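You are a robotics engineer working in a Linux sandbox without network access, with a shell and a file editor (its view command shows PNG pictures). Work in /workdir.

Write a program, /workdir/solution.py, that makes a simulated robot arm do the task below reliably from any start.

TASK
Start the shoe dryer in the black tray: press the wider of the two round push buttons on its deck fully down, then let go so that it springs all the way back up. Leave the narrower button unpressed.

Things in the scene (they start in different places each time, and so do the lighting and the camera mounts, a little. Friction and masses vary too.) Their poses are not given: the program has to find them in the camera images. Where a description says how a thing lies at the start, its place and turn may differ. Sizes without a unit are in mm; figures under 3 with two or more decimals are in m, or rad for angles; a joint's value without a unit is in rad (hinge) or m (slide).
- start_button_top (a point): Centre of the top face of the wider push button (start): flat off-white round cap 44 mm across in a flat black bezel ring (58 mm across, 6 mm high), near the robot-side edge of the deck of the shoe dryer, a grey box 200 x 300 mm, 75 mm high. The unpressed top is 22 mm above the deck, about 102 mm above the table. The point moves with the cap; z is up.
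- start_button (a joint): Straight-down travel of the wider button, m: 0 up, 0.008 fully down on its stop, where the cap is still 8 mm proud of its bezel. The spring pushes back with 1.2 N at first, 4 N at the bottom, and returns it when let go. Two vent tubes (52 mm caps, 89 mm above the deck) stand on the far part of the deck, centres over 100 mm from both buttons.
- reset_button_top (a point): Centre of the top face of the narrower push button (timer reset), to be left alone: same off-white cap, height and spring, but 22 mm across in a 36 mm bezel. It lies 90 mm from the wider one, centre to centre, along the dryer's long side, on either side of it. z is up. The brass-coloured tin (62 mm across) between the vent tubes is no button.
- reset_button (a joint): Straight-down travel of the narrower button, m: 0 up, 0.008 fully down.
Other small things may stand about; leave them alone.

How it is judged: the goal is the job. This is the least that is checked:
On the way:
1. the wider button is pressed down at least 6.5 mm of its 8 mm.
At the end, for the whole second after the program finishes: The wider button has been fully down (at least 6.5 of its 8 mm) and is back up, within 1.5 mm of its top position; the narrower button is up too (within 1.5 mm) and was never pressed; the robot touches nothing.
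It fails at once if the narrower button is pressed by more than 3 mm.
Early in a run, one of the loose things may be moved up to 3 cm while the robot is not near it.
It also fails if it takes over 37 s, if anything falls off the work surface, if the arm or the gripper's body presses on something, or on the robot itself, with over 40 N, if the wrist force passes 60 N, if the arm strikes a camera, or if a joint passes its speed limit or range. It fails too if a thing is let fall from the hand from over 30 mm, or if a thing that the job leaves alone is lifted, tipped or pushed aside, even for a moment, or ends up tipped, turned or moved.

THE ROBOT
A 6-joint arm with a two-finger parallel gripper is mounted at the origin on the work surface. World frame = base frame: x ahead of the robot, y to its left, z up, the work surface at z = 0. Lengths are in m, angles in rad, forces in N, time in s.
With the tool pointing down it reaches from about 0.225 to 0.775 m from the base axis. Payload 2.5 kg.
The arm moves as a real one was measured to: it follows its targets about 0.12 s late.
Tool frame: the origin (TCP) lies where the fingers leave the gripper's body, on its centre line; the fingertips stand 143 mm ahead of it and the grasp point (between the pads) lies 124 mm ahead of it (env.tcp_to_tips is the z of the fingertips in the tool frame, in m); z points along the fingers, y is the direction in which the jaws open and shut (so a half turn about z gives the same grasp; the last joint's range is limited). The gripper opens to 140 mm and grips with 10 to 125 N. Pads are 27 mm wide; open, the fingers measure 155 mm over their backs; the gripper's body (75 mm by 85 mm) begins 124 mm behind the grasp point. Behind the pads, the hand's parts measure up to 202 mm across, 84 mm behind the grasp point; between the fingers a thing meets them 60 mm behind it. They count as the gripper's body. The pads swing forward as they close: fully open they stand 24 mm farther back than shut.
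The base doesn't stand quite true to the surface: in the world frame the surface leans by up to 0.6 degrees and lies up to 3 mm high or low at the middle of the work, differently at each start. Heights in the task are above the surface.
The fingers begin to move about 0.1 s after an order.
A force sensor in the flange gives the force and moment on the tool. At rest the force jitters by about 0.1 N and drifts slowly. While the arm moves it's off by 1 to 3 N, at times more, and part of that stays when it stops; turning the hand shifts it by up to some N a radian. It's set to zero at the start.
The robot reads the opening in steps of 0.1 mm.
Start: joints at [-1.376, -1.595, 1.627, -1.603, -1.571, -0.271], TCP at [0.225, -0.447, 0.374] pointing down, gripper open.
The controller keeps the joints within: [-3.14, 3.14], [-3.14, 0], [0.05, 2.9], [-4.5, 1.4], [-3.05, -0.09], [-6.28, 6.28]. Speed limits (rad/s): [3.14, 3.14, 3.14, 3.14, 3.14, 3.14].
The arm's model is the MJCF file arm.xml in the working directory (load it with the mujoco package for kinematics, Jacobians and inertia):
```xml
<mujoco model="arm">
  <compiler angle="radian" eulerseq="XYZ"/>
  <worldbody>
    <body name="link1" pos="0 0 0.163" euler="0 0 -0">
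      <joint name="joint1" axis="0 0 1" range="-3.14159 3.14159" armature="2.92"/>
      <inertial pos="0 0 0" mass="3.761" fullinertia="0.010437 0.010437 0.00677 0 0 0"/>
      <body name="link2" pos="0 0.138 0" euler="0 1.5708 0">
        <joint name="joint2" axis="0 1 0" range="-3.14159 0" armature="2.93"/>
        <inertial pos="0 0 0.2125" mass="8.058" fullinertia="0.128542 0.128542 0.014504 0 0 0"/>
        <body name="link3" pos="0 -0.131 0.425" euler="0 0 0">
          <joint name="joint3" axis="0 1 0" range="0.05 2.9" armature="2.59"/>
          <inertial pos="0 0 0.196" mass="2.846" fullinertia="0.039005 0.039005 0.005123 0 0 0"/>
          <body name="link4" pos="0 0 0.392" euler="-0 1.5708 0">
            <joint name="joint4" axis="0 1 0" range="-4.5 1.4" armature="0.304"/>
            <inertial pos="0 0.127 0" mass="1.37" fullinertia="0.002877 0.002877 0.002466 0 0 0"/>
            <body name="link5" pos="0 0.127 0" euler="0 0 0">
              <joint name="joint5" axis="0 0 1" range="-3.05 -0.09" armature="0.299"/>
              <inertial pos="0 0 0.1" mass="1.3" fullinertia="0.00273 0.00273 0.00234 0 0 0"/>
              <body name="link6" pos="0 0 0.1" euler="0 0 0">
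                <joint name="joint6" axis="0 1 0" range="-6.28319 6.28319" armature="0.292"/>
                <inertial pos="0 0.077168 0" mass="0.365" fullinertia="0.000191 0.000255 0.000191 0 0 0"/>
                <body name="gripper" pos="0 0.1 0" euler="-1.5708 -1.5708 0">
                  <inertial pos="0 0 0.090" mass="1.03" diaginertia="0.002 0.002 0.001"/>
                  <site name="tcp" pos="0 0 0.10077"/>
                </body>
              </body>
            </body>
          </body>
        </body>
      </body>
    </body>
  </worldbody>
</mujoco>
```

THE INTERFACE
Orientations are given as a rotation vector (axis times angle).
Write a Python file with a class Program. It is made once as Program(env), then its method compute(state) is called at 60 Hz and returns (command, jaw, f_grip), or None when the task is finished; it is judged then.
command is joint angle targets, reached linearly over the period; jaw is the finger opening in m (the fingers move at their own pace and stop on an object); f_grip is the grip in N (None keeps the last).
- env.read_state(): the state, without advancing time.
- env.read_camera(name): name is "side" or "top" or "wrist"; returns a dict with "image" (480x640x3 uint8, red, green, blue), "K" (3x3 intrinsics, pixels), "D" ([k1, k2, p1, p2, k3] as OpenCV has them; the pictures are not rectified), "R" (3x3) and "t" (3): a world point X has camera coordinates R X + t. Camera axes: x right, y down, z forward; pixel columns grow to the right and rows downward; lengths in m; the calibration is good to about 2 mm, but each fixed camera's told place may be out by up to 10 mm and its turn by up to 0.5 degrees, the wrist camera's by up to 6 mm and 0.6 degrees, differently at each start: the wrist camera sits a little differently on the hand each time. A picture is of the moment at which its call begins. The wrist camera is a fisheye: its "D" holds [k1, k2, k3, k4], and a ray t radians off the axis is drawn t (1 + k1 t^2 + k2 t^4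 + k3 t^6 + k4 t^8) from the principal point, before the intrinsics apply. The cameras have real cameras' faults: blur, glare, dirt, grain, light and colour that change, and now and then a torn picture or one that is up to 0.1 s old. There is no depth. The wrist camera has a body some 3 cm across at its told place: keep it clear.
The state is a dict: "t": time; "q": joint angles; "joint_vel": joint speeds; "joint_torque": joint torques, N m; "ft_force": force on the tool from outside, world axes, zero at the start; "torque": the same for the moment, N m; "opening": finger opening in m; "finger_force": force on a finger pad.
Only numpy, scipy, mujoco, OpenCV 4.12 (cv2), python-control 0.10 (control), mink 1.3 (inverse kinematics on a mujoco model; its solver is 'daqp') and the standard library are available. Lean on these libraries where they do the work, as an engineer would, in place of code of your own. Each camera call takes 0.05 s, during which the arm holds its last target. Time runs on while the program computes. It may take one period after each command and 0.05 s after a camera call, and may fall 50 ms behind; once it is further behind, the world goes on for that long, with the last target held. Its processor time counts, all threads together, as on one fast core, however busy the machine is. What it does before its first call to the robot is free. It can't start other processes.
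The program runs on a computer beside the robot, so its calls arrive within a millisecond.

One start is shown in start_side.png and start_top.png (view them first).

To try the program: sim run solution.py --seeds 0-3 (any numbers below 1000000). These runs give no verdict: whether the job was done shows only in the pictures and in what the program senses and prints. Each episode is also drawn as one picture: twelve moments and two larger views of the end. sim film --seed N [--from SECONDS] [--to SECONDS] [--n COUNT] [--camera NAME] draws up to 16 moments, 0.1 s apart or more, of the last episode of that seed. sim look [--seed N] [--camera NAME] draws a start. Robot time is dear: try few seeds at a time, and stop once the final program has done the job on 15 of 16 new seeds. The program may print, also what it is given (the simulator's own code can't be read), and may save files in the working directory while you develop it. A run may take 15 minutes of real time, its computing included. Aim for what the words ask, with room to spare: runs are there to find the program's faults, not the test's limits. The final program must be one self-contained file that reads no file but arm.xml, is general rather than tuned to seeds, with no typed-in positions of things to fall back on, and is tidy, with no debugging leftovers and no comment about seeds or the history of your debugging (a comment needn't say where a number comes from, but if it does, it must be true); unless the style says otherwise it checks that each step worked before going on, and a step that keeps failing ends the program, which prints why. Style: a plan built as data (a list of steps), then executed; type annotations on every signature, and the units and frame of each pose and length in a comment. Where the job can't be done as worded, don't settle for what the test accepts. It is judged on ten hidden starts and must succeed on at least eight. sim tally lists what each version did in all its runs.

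View /workdir/start_side.png

View /workdir/start_top.png

```bash
cd /workdir; ls -la; cat arm.xml | head -5; sim --help; nproc
```

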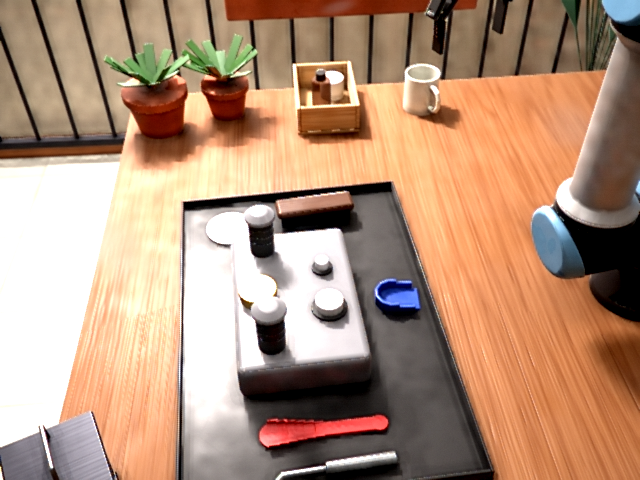

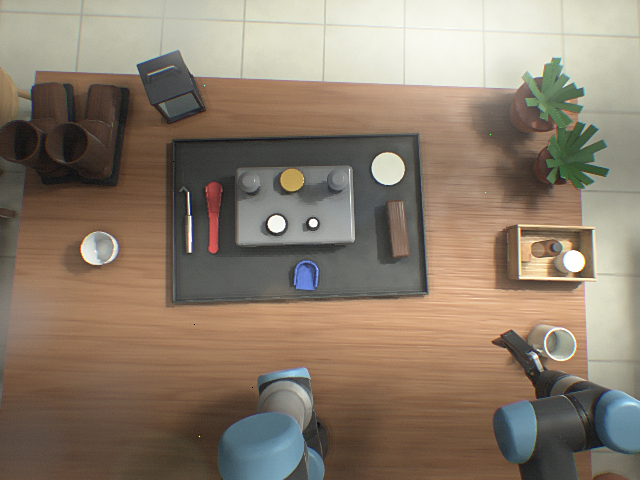

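```text
total 840
drwxr-xr-x  3 agent agent   4096 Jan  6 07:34 .
drwxr-xr-x 23 root  root    4096 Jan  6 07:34 ..
-rw-r--r--  1 agent agent   1910 Jan  1  1970 arm.xml
drwxr-xr-x  2 agent agent   4096 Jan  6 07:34 pics
-rw-r--r--  1 agent agent 394352 Jan  1  1970 start_side.png
-rw-r--r--  1 agent agent 444489 Jan  1  1970 start_top.png
<mujoco model="arm">
  <compiler angle="radian" eulerseq="XYZ"/>
  <worldbody>
    <body name="link1" pos="0 0 0.163" euler="0 0 -0">
      <joint name="joint1" axis="0 0 1" range="-3.14159 3.14159" armature="2.92"/>
usage: sim [-h] {run,look,film,tally} ...

positional arguments:
  {run,look,film,tally}

options:
  -h, --help            show this help message and exit
4
```

```bash
cd /workdir; sim run --help; sim look --help; sim film --help; for s in 1 2 3 4 5 6; do sim look --seed $s --camera top; done; ls pics
```

```text
usage: sim run [-h] [--seeds SEEDS] [--film] program

positional arguments:
  program

options:
  -h, --help     show this help message and exit
  --seeds SEEDS
  --film
usage: sim look [-h] [--seed SEED] [--camera CAMERA]

options:
  -h, --help       show this help message and exit
  --seed SEED
  --camera CAMERA
usage: sim film [-h] [--seed SEED] [--from START] [--to STOP] [--n N]
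                [--camera CAMERA]

options:
  -h, --help       show this help message and exit
  --seed SEED
  --from START
  --to STOP
  --n N
  --camera CAMERA
picture: /workdir/pics/look_1.png
picture: /workdir/pics/look_2.png
picture: /workdir/pics/look_3.png
picture: /workdir/pics/look_4.png
picture: /workdir/pics/look_5.png
picture: /workdir/pics/look_6.png
look_1.png
look_2.png
look_3.png
look_4.png
look_5.png
look_6.png
```

```bash
cd /workdir; python -c "
import cv2,numpy as np
im=[cv2.imread(f'pics/look_{i}.png') for i in range(1,7)]
print(im[0].shape)
cv2.imwrite('m.png',np.vstack([np.hstack(im[:3]),np.hstack(im[3:])]))"
```

View /workdir/m.png

```text
(480, 640, 3)
```

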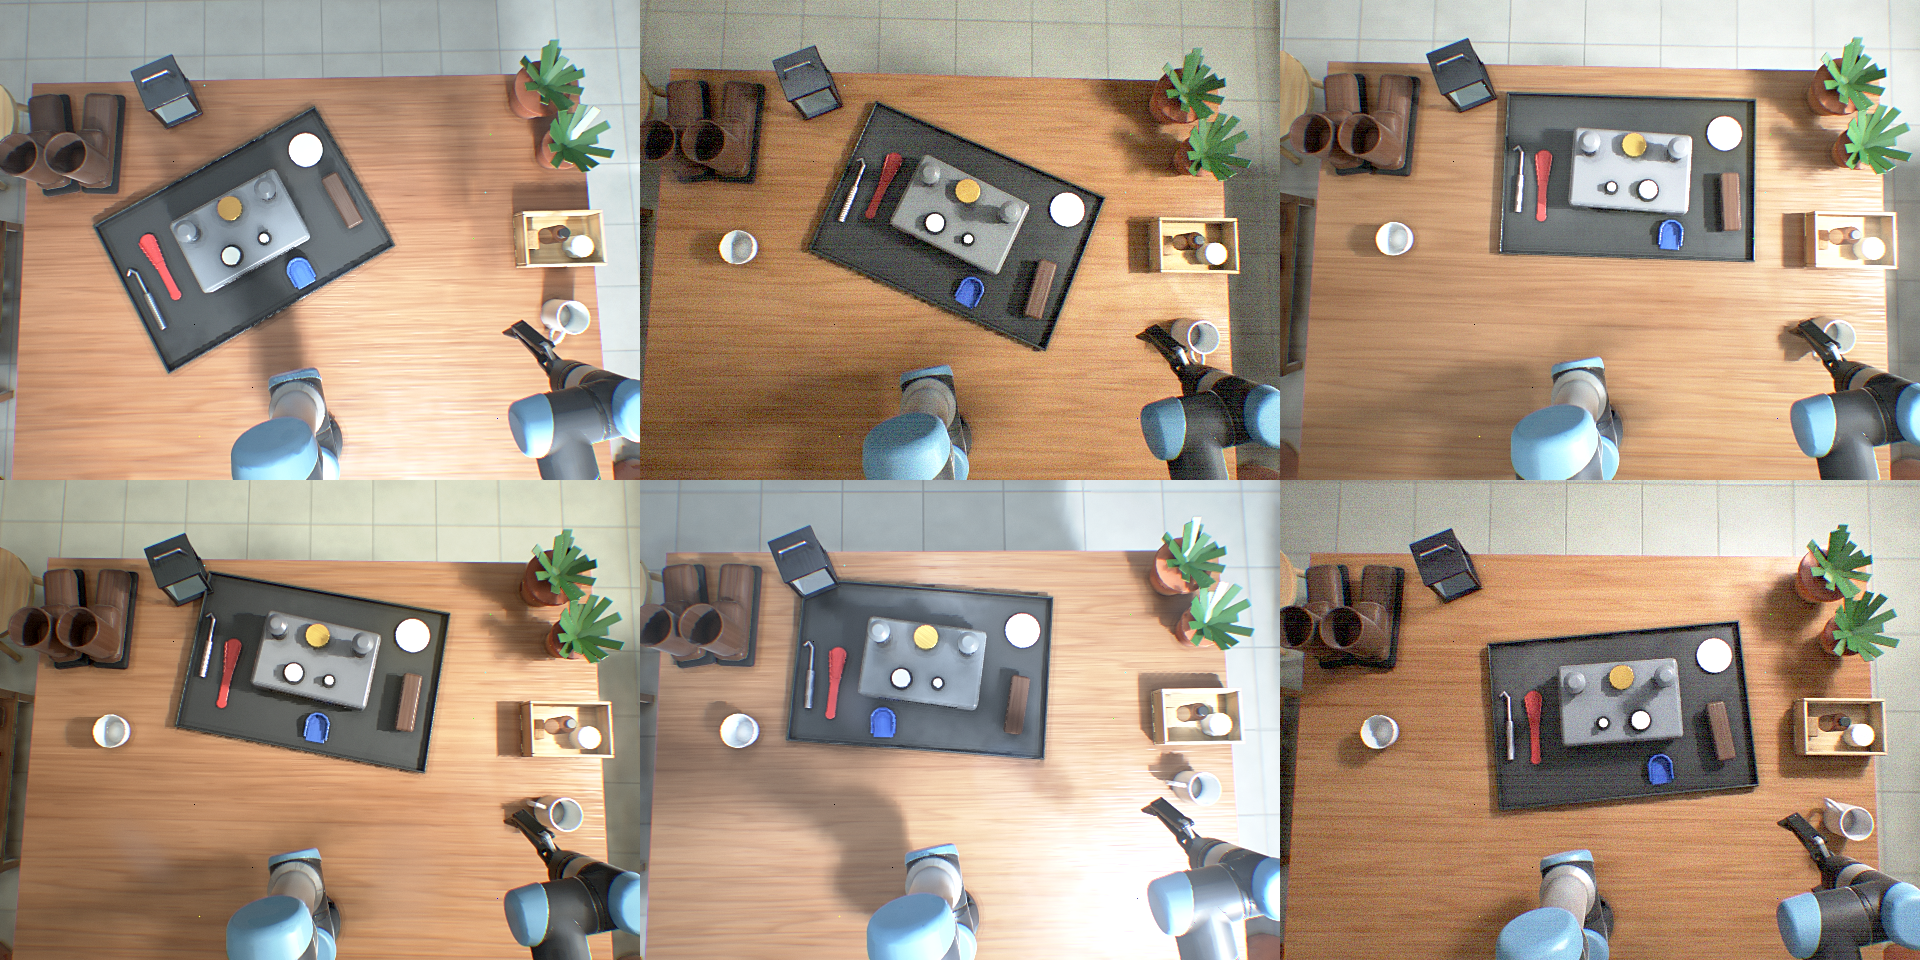

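```bash
cd /workdir; mkdir -p data; cat > probe.py <<'E'
import numpy as np, pickle, time, mujoco
class Program:
    def __init__(s, env):
        s.env=env
        st=env.read_state()
        d={n:env.read_camera(n) for n in ('top','side','wrist')}
        d['state']=st
        print([a for a in dir(env) if not a.startswith('_')], env.tcp_to_tips, st)
        for n in ('top','side','wrist'):
            c=d[n]; print(n,c['K'],c['D'],c['R'],-c['R'].T@c['t'])
        pickle.dump(d,open(f'data/p{time.time_ns()}.pkl','wb'))
    def compute(s,state): return None
E
sim run probe.py --seeds 1; python -c "
import pickle,glob,cv2,mujoco,numpy as np
np.set_printoptions(precision=4,suppress=True)
d=pickle.load(open(glob.glob('data/p*')[0],'rb'))
cv2.imwrite('m.png',np.hstack([d[n]['image'][...,::-1] for n in ('top','side','wrist')]))
m=mujoco.MjModel.from_xml_path('arm.xml');D=mujoco.MjData(m);D.qpos[:]=d['state']['q'];mujoco.mj_forward(m,D)
p=D.site('tcp').xpos;R=D.site('tcp').xmat.reshape(3,3);print(p,R)
c=d['wrist'];print(R.T@(-c['R'].T@c['t']-p),R.T@c['R'].T)
"
```

View /workdir/m.png

```text
seed 1: ran (1.45 s)
  peaks (forces smoothed over 0.04 s; joint_speed as a share of its limit): {'wrist_N': 0.03, 'joint_speed': 0.0}
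  printed:
    ['PlanningError', 'read_camera', 'read_state', 'tcp_to_tips'] 0.1431 {'t': 0.0, 'q': array([-1.376304, -1.5945  ,  1.6272  , -1.6035  , -1.5708  , -0.271296]), 'joint_vel': array([-2.29926636e-04,  3.43722182e-05, -9.69082276e-04,  5.19071080e-04,
            5.58349855e-04,  4.21976908e-04]), 'joint_torque': array([ 1.92996682e-01, -2.24988077e+01, -2.36978533e+01, -2.65727780e+00,
            3.38359075e-02,  1.79999657e-02]), 'ft_force': array([0., 0., 0.]), 'torque': array([0.009796  , 0.00653029, 0.00369124]), 'finger_force': 0.0, 'opening': 0.139955}
    top [[489.59   0.   316.41]
     [  0.   489.59 217.19]
     [  0.     0.     1.  ]] [0. 0. 0. 0. 0.] [[-0.01996806 -0.99978811 -0.00500138]
     [-0.99382103  0.02039467 -0.1091046 ]
     [ 0.10918348  0.00279187 -0.99401769]] [ 0.41364601 -0.01207983  1.28331725]
    side [[707.3   0.  329. ]
     [  0.  707.3 248.4]
     [  0.    0.    1. ]] [0.0956 0.     0.     0.     0.    ] [[-0.99851676  0.05407189 -0.00636404]
     [ 0.04107525  0.67142805 -0.73993054]
     [-0.03573645 -0.73909445 -0.67265318]] [0.58485963 0.83616151 0.90195826]
    wrist [[298.772   0.    315.316]
     [  0.    298.904 249.784]
     [  0.      0.      1.   ]] [-0.0191  -0.01028  0.00815 -0.00302] [[-8.93192968e-01 -4.49673569e-01 -5.12066566e-05]
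     [-4.37010340e-01  8.68012972e-01  2.35744446e-01]
     [-1.05963598e-01  2.10587659e-01 -9.71815082e-01]] [ 0.26512035 -0.5142088   0.45477147]
1 run
[ 0.2246 -0.4467  0.3743] [[ 0.4491 -0.8935 -0.    ]
 [-0.8935 -0.4491  0.    ]
 [-0.      0.     -1.    ]]
[ 0.0785 -0.0059 -0.0805] [[ 0.0006 -0.9718 -0.2357]
 [ 1.      0.0006  0.0001]
 [ 0.0001 -0.2357  0.9718]]
```

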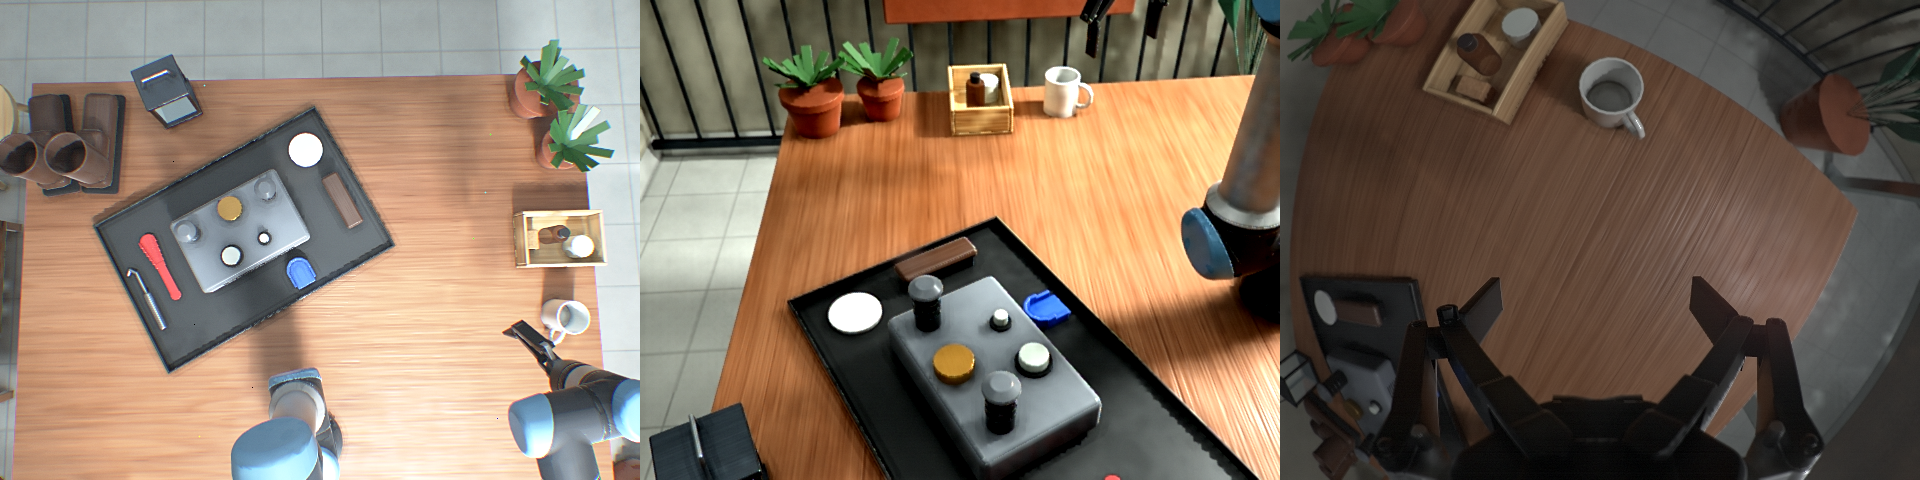

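```bash
cd /workdir; cat > solution.py <<'E'
"""Start the shoe dryer: press the wider of its two push buttons to the stop, then let go.

The top camera finds the pair of buttons, the wrist camera refines their place, and the shut
fingertips press the wide cap until the force sensor feels the stop.

Units: m, rad, N, s. Points are in the world (base) frame unless a comment says otherwise.
"""
from __future__ import annotations

from dataclasses import dataclass
from typing import Any, Callable, Generator, Optional

import cv2
import mink
import mujoco
import numpy as np
from scipy.optimize import least_squares

Command = tuple[np.ndarray, float, Optional[float]]  # joint targets (rad), jaw (m), grip (N)
Motion = Generator[Command, None, None]
Shot = dict[str, np.ndarray]  # as returned by env.read_camera

DT = 1 / 60  # s, control period
UP = np.array([0.0, 0.0, 1.0])


@dataclass(frozen=True)
class ButtonShape:
    cap_radius: float  # m
    bezel_radius: float  # m


# The dryer, from the task description.
WIDE = ButtonShape(0.022, 0.029)
NARROW = ButtonShape(0.011, 0.018)
CAP_Z = 0.102  # m, world z of an unpressed cap's top on a true surface
CAP_OVER_BEZEL = 0.016  # m, from the bezel's top up to the unpressed cap's top
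SPACING = 0.090  # m, between the buttons' centres
STROKE = 0.008  # m, button travel

# Vision.
REACH = 0.80  # m, world x and |y| up to which the top picture is searched
NEAR = 0.17  # m, half the side of the square searched in a wrist picture
MIN_MATCH = 0.55
SPACING_TOLERANCE = 0.008  # m

# Motion. Heights are world z of the shut fingertips, in m.
TRAVEL_Z = 0.24
APPROACH_Z = CAP_Z + 0.012
LOWEST_Z = CAP_Z - STROKE - 0.008
PRESS_SPEED = 0.005  # m/s
STOP_FORCE = 10.0  # N
BUMP_FORCE = 15.0  # N
GRIP = 40.0  # N


class StepFailed(Exception):
    """A step did not achieve what it was meant to."""


@dataclass(frozen=True)
class Buttons:
    wide: np.ndarray  # m, world, centre of the wide cap's top
    narrow: np.ndarray  # m, world, centre of the narrow cap's top
    match: float


def camera_centre(shot: Shot) -> np.ndarray:
    """Where the camera is (m, world)."""
    return -shot["R"].T @ shot["t"]


def project(shot: Shot, points: np.ndarray) -> np.ndarray:
    """Pixels (n x 2) of world points (n x 3, m)."""
    local = (points @ shot["R"].T + shot["t"]).reshape(-1, 1, 3)
    lens = cv2.fisheye if len(shot["D"]) == 4 else cv2
    return lens.projectPoints(local, np.zeros(3), np.zeros(3), shot["K"], shot["D"])[0].reshape(-1, 2)


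def plan_view(shot: Shot, centre: np.ndarray, half: float, cell: float) -> np.ndarray:
    """Grey picture of the caps' plane: a square of side 2 half (m) about centre (m, world).

    Columns run along world x and rows along world y, in cells of `cell` m.
    """
    coarse, size = 25, int(round(2 * half / cell)) + 1
    x, y = np.meshgrid(*[np.linspace(-half, half, coarse)] * 2)
    ...
E
cat > det.py <<'E'
import cv2,numpy as np,pickle,glob,time
from scipy import ndimage
CAP_Z=.102
def project(shot, points):
    local = (points @ shot["R"].T + shot["t"]).reshape(-1, 1, 3)
    lens = cv2.fisheye if len(shot["D"]) == 4 else cv2
    return lens.projectPoints(local, np.zeros(3), np.zeros(3), shot["K"], shot["D"])[0].reshape(-1, 2)
d=pickle.load(open(glob.glob('data/p*')[0],'rb'))
out=[]
for i in range(1,7):
    s=dict(d['top']); s['image']=cv2.imread(f'pics/look_{i}.png')[...,::-1]
    x,y=np.meshgrid(np.arange(.35,.75,.001),np.arange(-.2,.25,.001))
    t=time.time();uv=project(s,np.c_[x.ravel(),y.ravel(),np.full(x.size,CAP_Z)]).reshape(*x.shape,2).astype('f4');print(time.time()-t)
    out.append(cv2.remap(s['image'],uv,None,cv2.INTER_LINEAR)[...,::-1])
cv2.imwrite('m.png',np.vstack([np.hstack(out[:3]),np.hstack(out[3:])]))
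E
python det.py
```

View /workdir/m.png

```text
0.10541129112243652
0.07153058052062988
0.049593448638916016
0.0538327693939209
0.061244964599609375
0.05603909492492676
```

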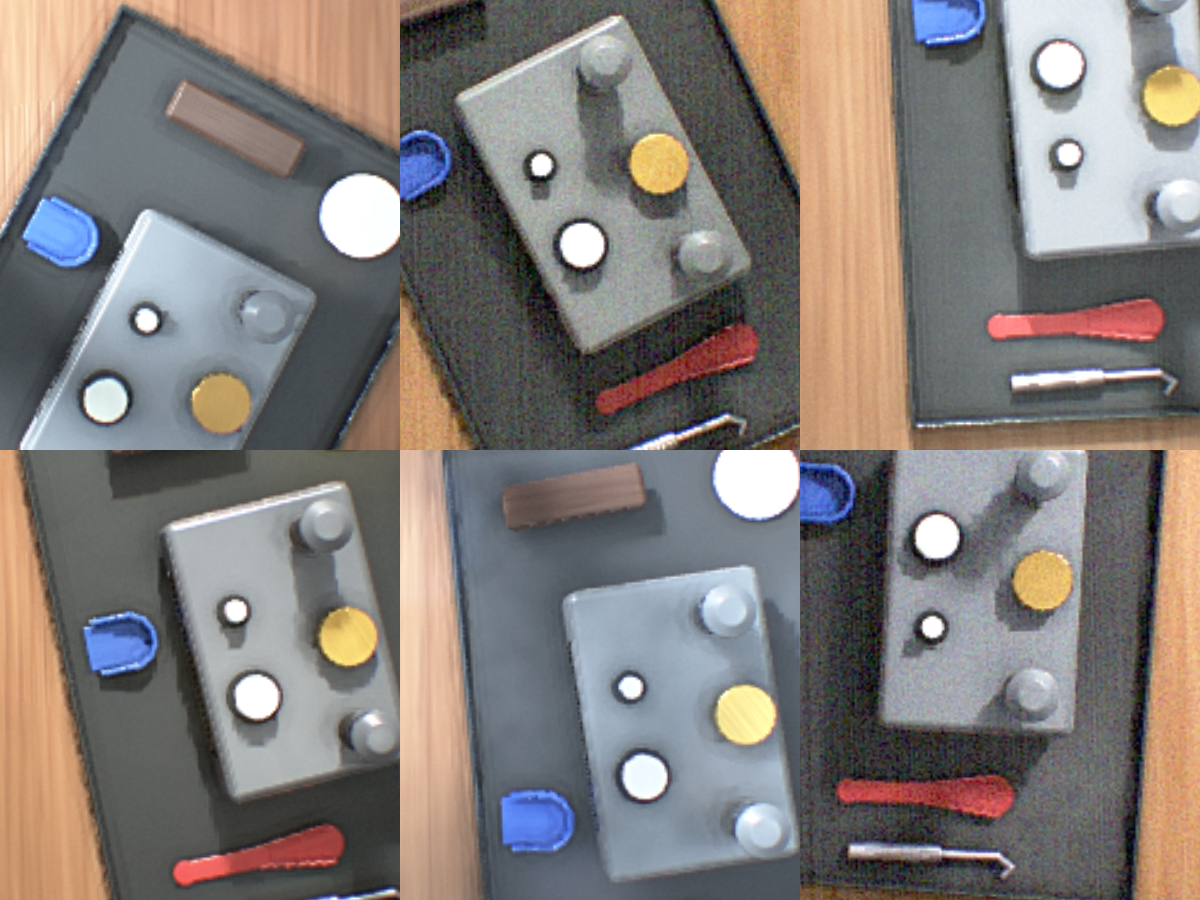

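```bash
cd /workdir; cat > solution.py <<'E'
"""Start the shoe dryer: press the wider of its two push buttons to the stop, then let go.

The top camera finds the pair of buttons, the wrist camera refines their place, and the shut
fingertips press the wide cap until the force sensor feels the stop.

Units: m, rad, N, s. Points are in the world (base) frame unless a comment says otherwise.
"""
from __future__ import annotations

from typing import Any, Callable, Generator, NamedTuple, Optional

import cv2
import mink
import mujoco
import numpy as np

Command = tuple[np.ndarray, float, Optional[float]]  # joint targets (rad), jaw (m), grip (N)
Motion = Generator[Command, None, Any]
Shot = dict[str, np.ndarray]  # as returned by env.read_camera

DT = 1 / 60  # s, control period


class Shape(NamedTuple):
    cap_radius: float  # m
    bezel_radius: float  # m


class Buttons(NamedTuple):
    wide: np.ndarray  # m, world xy of the wide cap's centre
    narrow: np.ndarray  # m, world xy of the narrow cap's centre
    match: float  # the poorer of the two template correlations


class Step(NamedTuple):
    name: str
    action: Callable[[], Motion]
    tries: int


class StepFailed(Exception):
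    """A step did not achieve what it was meant to."""


# The dryer, from the task description.
WIDE = Shape(0.022, 0.029)
NARROW = Shape(0.011, 0.018)
CAP_Z = 0.102  # m, world z of an unpressed cap's top if the surface is true
SPACING = 0.090  # m, between the buttons' centres
STROKE = 0.008  # m, button travel

# Vision.
REACH = 0.80  # m, the top picture is searched out to this world x and |y|
NEAR = 0.17  # m, half the side of the square searched in a wrist picture
MIN_MATCH = 0.5
SPACING_TOLERANCE = 0.008  # m

# Motion. Heights are world z of the shut fingertips, in m.
TRAVEL_Z = 0.24
APPROACH_Z = CAP_Z + 0.012
LOWEST_Z = CAP_Z - STROKE - 0.008
PRESS_SPEED = 0.004  # m/s
STOP_FORCE = 9.0  # N
BUMP_FORCE = 15.0  # N
GRIP = 40.0  # N


def camera_centre(shot: Shot) -> np.ndarray:
    """Where the camera is (m, world)."""
    return -shot["R"].T @ shot["t"]


def plan_view(shot: Shot, low: np.ndarray, high: np.ndarray, cell: float) -> np.ndarray:
    """Grey picture of the caps' plane between the corners low and high (m, world xy).

    Columns run along world x and rows along world y, one every `cell` m.
    """
    x, y = np.meshgrid(np.arange(low[0], high[0], cell), np.arange(low[1], high[1], cell))
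    world = np.stack([x, y, np.full_like(x, CAP_Z)], axis=-1).reshape(-1, 1, 3)
    lens = cv2.fisheye if len(shot["D"]) == 4 else cv2
    pixels = lens.projectPoints(world, cv2.Rodrigues(shot["R"])[0], shot["t"], shot["K"], shot["D"])[0]
    grey = cv2.cvtColor(shot["image"], cv2.COLOR_RGB2GRAY).astype(np.float32)
    return cv2.remap(grey, pixels.reshape(*x.shape, 2).astype(np.float32), None, cv2.INTER_LINEAR,
                     borderMode=cv2.BORDER_REPLICATE)


def match_button(view: np.ndarray, shape: Shape, cell: float) -> np.ndarray:
    """Correlation, per cell of a plan view, with a white cap in a black ring on a grey deck."""
    half = int((shape.bezel_radius + 0.004) / cell)  # cells
    radius = cell * np.hypot(*np.mgrid[-half:half + 1, -half:half + 1])  # m
    template = np.interp(
        radius,
        [shape.cap_radius - cell, shape.cap_radius + cell, shape.bezel_radius - cell, shape.bezel_radius + cell],
        [1.0, 0.0, 0.0, 0.5])
    padded = cv2.copyMakeBorder(view, half, half, half, half, cv2.BORDER_REPLICATE)
    return cv2.matchTemplate(padded, template.astype(np.float32), cv2.TM_CCOEFF_NORMED)


def peaks(score: np.ndarray, low: np.ndarray, cell: float) -> list[tuple[np.ndarray, float]]:
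    """Good local maxima of a correlation map, as (world xy in m, correlation)."""
    rows, cols = np.nonzero((score >= cv2.dilate(score, np.ones((7, 7)))) & (score > MIN_MATCH))
    return [(low + cell * np.array([c, r]), float(score[r, c])) for r, c in zip(rows, cols)]


def find_buttons(shot: Shot, low: np.ndarray, high: np.ndarray, cell: float) -> Optional[Buttons]:
    """The best wide and narrow button at the right spacing between low and high (m, world xy)."""
    view = plan_view(shot, low, high, cell)
    wides, narrows = (peaks(match_button(view, shape, cell), low, cell) for shape in (WIDE, NARROW))
    pairs = [Buttons(wide, narrow, min(wide_match, narrow_match))
             for wide, wide_match in wides for narrow, narrow_match in narrows
             if abs(np.linalg.norm(wide - narrow) - SPACING) < SPACING_TOLERANCE]
    return max(pairs, key=lambda pair: pair.match, default=None)


def pointing_down(heading: float) -> np.ndarray:
    """Tool orientation (world) with the fingers down and the tool's x axis at `heading` (rad about z)."""
    c, s = np.cos(heading), np.sin(heading)
    return np.array([[c, s, 0.0], [s, -c, 0.0], [0.0, 0.0, -1.0]])


def ease(duration: float) -> np.ndarray:
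    """Minimum-jerk progress from 0 to 1, one value per control period."""
    s = np.linspace(0.0, 1.0, int(np.ceil(duration / DT)) + 1)[1:]
    return s**3 * (10 - 15 * s + 6 * s**2)


class Arm:
    """Kinematics of the shut fingertips."""

    def __init__(self, tcp_to_tips: float) -> None:
        self.config = mink.Configuration(mujoco.MjModel.from_xml_path("arm.xml"))
        self.task = mink.FrameTask("tcp", "site", position_cost=1.0, orientation_cost=1.0)
        self.tips = np.array([0.0, 0.0, tcp_to_tips])  # m, tool frame

    def pose(self, q: np.ndarray) -> tuple[np.ndarray, np.ndarray]:
        """Fingertip position (m, world) and tool orientation (world) at joint angles q (rad)."""
        self.config.update(q)
        tcp = self.config.get_transform_frame_to_world("tcp", "site")
        return tcp.apply(self.tips), tcp.rotation().as_matrix()

    def solve(self, tips: np.ndarray, heading: float, q: np.ndarray) -> np.ndarray:
        """Joint angles near q (rad) that point the fingers down at `tips` (m, world) and `heading` (rad)."""
        rotation = pointing_down(heading)
        self.task.set_target(mink.SE3.from_rotation_and_translation(
            mink.SO3.from_matrix(rotation), tips - rotation @ self.tips))
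        self.config.update(q)
        for _ in range(50):
            if np.linalg.norm(self.task.compute_error(self.config)) < 1e-6:
                return self.config.q
            self.config.integrate_inplace(mink.solve_ik(self.config, [self.task], DT, "daqp", damping=1e-6), DT)
        raise StepFailed(f"the fingertips can't reach {tips.round(3)}")


class Program:
    def __init__(self, env: Any) -> None:
        self.env = env
        self.arm = Arm(env.tcp_to_tips)
        self.state = env.read_state()
        self.q = np.array(self.state["q"])  # rad, last joint targets
        self.heading = 0.0
        plan = [
            Step("find the buttons from above", self.survey, 5),
            Step("look at them from close by", self.inspect, 3),
            Step("hover", self.hover, 1),
            Step("press", self.press, 1),
            Step("let go", self.release, 1),
        ]
        self.run = self.execute(plan)

    def compute(self, state: dict[str, Any]) -> Optional[Command]:
        self.state = state
        return next(self.run, None)

    def execute(self, plan: list[Step]) -> Motion:
        for step in plan:
            for attempt in range(1, step.tries + 1):
                try:
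                    yield from step.action()
                    break
                except StepFailed as why:
                    print(f"'{step.name}', try {attempt} of {step.tries}: {why}")
            else:
                return
        print("Done.")

    def command(self) -> Command:
        return self.q, 0.0, GRIP

    def hold(self, duration: float) -> Motion:
        for _ in range(round(duration / DT)):
            yield self.command()

    def move(self, goal: np.ndarray, heading: float, speed: float) -> Motion:
        start, rotation = self.arm.pose(self.q)
        start_heading = np.arctan2(rotation[1, 0], rotation[0, 0])
        duration = max(0.5, np.linalg.norm(goal - start) / speed, abs(heading - start_heading) / 0.8)
        for s in ease(duration):
            self.q = self.arm.solve(start + s * (goal - start), start_heading + s * (heading - start_heading), self.q)
            yield self.command()
        yield from self.hold(0.4)

    def survey(self) -> Motion:
        yield from self.hold(0.1)
        self.buttons = find_buttons(self.env.read_camera("top"), np.array([0.2, -REACH]), np.array([REACH, REACH]), 0.002)
        print(self.buttons)
        if self.buttons is None:
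            raise StepFailed("no buttons")
        along = self.buttons.narrow - self.buttons.wide
        self.heading = -np.arctan(along[0] / along[1])

    def inspect(self) -> Motion:
        xy = self.buttons.wide - 0.078 * pointing_down(self.heading)[:2, 0]
        yield from self.move(np.append(xy, TRAVEL_Z), self.heading, 0.25)
        for _ in range(2):
            b = find_buttons(self.env.read_camera("wrist"), self.buttons.wide - NEAR, self.buttons.wide + NEAR, 0.001)
            print(b)
            yield from self.hold(0.1)
        if b is None:
            raise StepFailed("no buttons")
        self.buttons = b

    def hover(self) -> Motion:
        yield from self.move(np.append(self.buttons.wide, TRAVEL_Z), self.heading, 0.15)
        print(find_buttons(self.env.read_camera("wrist"), self.buttons.wide - NEAR, self.buttons.wide + NEAR, 0.001))
        self.env.read_camera("side")
        yield from self.move(np.append(self.buttons.wide, APPROACH_Z), self.heading, 0.08)

    def press(self) -> Motion:
        zero = self.state["ft_force"][2]
        z = APPROACH_Z
        while self.state["ft_force"][2] - zero < STOP_FORCE and z > LOWEST_Z:
            z -= PRESS_SPEED * DT
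            self.q = self.arm.solve(np.append(self.buttons.wide, z), self.heading, self.q)
            yield self.command()
        yield from self.hold(0.5)
        self.env.read_camera("side"); self.env.read_camera("wrist")

    def release(self) -> Motion:
        z = self.arm.pose(self.q)[0][2]
        while z < APPROACH_Z:
            z += 2 * PRESS_SPEED * DT
            self.q = self.arm.solve(np.append(self.buttons.wide, z), self.heading, self.q)
            yield self.command()
        yield from self.move(np.append(self.buttons.wide, TRAVEL_Z), self.heading, 0.1)
        print(find_buttons(self.env.read_camera("wrist"), self.buttons.wide - NEAR, self.buttons.wide + NEAR, 0.001))
        self.env.read_camera("side")
E
cat > tail.txt <<'E'

import pickle as _pk, time as _tm
_P=Program
class _Env:
    def __init__(s,e): s.e=e; s.shots=[]; s.tcp_to_tips=e.tcp_to_tips; s.t=0
    def read_state(s): return s.e.read_state()
    def read_camera(s,n):
        c=s.e.read_camera(n); s.shots.append((n,s.t,c)); return c
class Program:
    def __init__(s,env):
        s.e=_Env(env); s.p=_P(s.e); s.log=[]
    def compute(s,st):
        s.e.t=st['t']
        c=s.p.compute(st); s.log.append((st,None if c is None else np.array(c[0])))
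        if c is None: _pk.dump((s.log,s.e.shots),open(f'data/r{_tm.time_ns()}.pkl','wb'))
        return c
E
cat > t.py <<'E'
import solution as S,pickle,glob,cv2,numpy as np,time
d=pickle.load(open(glob.glob('data/p*')[0],'rb'))
for f in [f'pics/look_{i}.png' for i in range(1,7)]+['start_top.png']:
    s=dict(d['top']); s['image']=cv2.imread(f)[...,::-1].copy()
    lo,hi=np.array([.2,-.8]),np.array([.8,.8])
    t=time.time();print(S.find_buttons(s,lo,hi,.002),time.time()-t)
    v=S.plan_view(s,lo,hi,.002)
    for sh in (S.WIDE,S.NARROW): print('  ',sorted([round(p[1],2) for p in S.peaks(S.match_button(v,sh,.002),lo,.002)])[::-1])
E
python t.py; cat solution.py tail.txt > dev.py; sim run dev.py --seeds 1-2
```

```text
Buttons(wide=array([0.456, 0.2  ]), narrow=array([0.496, 0.12 ]), match=0.9449109435081482) 0.13680434226989746
   [0.94, 0.65, 0.61, 0.56, 0.55, 0.53, 0.51, 0.5]
   [0.95, 0.57, 0.56]
Buttons(wide=array([0.532, 0.044]), narrow=array([ 0.49 , -0.034]), match=0.8792892694473267) 0.09025120735168457
   [0.95, 0.58, 0.55, 0.51]
   [0.88]
Buttons(wide=array([ 0.61 , -0.134]), narrow=array([ 0.618, -0.046]), match=0.8152472376823425) 0.08482646942138672
   [0.82, 0.57, 0.55, 0.54, 0.52]
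   [0.82]
Buttons(wide=array([0.606, 0.046]), narrow=array([ 0.584, -0.04 ]), match=0.8719913363456726) 0.09262776374816895
   [0.93, 0.59, 0.54, 0.52, 0.52, 0.52, 0.5, 0.5]
   [0.87]
Buttons(wide=array([0.594, 0.126]), narrow=array([0.58 , 0.038]), match=0.9265894293785095) 0.0854499340057373
   [0.96, 0.7, 0.66, 0.57, 0.52]
   [0.93, 0.52, 0.52]
Buttons(wide=array([ 0.486, -0.114]), narrow=array([ 0.482, -0.024]), match=0.8901128172874451) 0.09110736846923828
   [0.89, 0.63]
   [0.89]
Buttons(wide=array([0.53, 0.09]), narrow=array([0.53, 0.  ]), match=0.9156510829925537) 0.08339667320251465
   [0.95, 0.68, 0.56, 0.55, 0.52, 0.51, 0.5]
   [0.92, 0.51, 0.51]
seed 1: ran (17.67 s, 0.08 s of it while the program computed)
  peaks (forces smoothed over 0.04 s; joint_speed as a share of its limit): {'wrist_N': 14.83, 'joint_speed': 0.44}
  printed:
    Buttons(wide=array([0.456, 0.2  ]), narrow=array([0.496, 0.12 ]), match=0.944968044757843)
    Buttons(wide=array([0.457, 0.191]), narrow=array([0.498, 0.112]), match=0.8085259199142456)
    Buttons(wide=array([0.457, 0.191]), narrow=array([0.498, 0.112]), match=0.8094738721847534)
    Buttons(wide=array([0.457, 0.191]), narrow=array([0.499, 0.112]), match=0.7625448107719421)
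    Buttons(wide=array([0.457, 0.191]), narrow=array([0.499, 0.112]), match=0.7628727555274963)
    Done.
seed 2: ran (17.75 s, 0.13 s of it while the program computed)
  peaks (forces smoothed over 0.04 s; joint_speed as a share of its limit): {'wrist_N': 14.05, 'joint_speed': 0.37}
  printed:
    Buttons(wide=array([0.542, 0.026]), narrow=array([ 0.502, -0.054]), match=0.8804411292076111)
    Buttons(wide=array([0.528, 0.026]), narrow=array([ 0.49 , -0.054]), match=0.8022519946098328)
    Buttons(wide=array([0.528, 0.026]), narrow=array([ 0.49 , -0.054]), match=0.802983820438385)
    Buttons(wide=array([0.529, 0.026]), narrow=array([ 0.491, -0.054]), match=0.7927846908569336)
    Buttons(wide=array([0.529, 0.026]), narrow=array([ 0.491, -0.054]), match=0.7924982905387878)
    Done.
seed 1 drawn, picture: /workdir/pics/film_3_1.png
seed 2 drawn, picture: /workdir/pics/film_3_2.png
2 run
```

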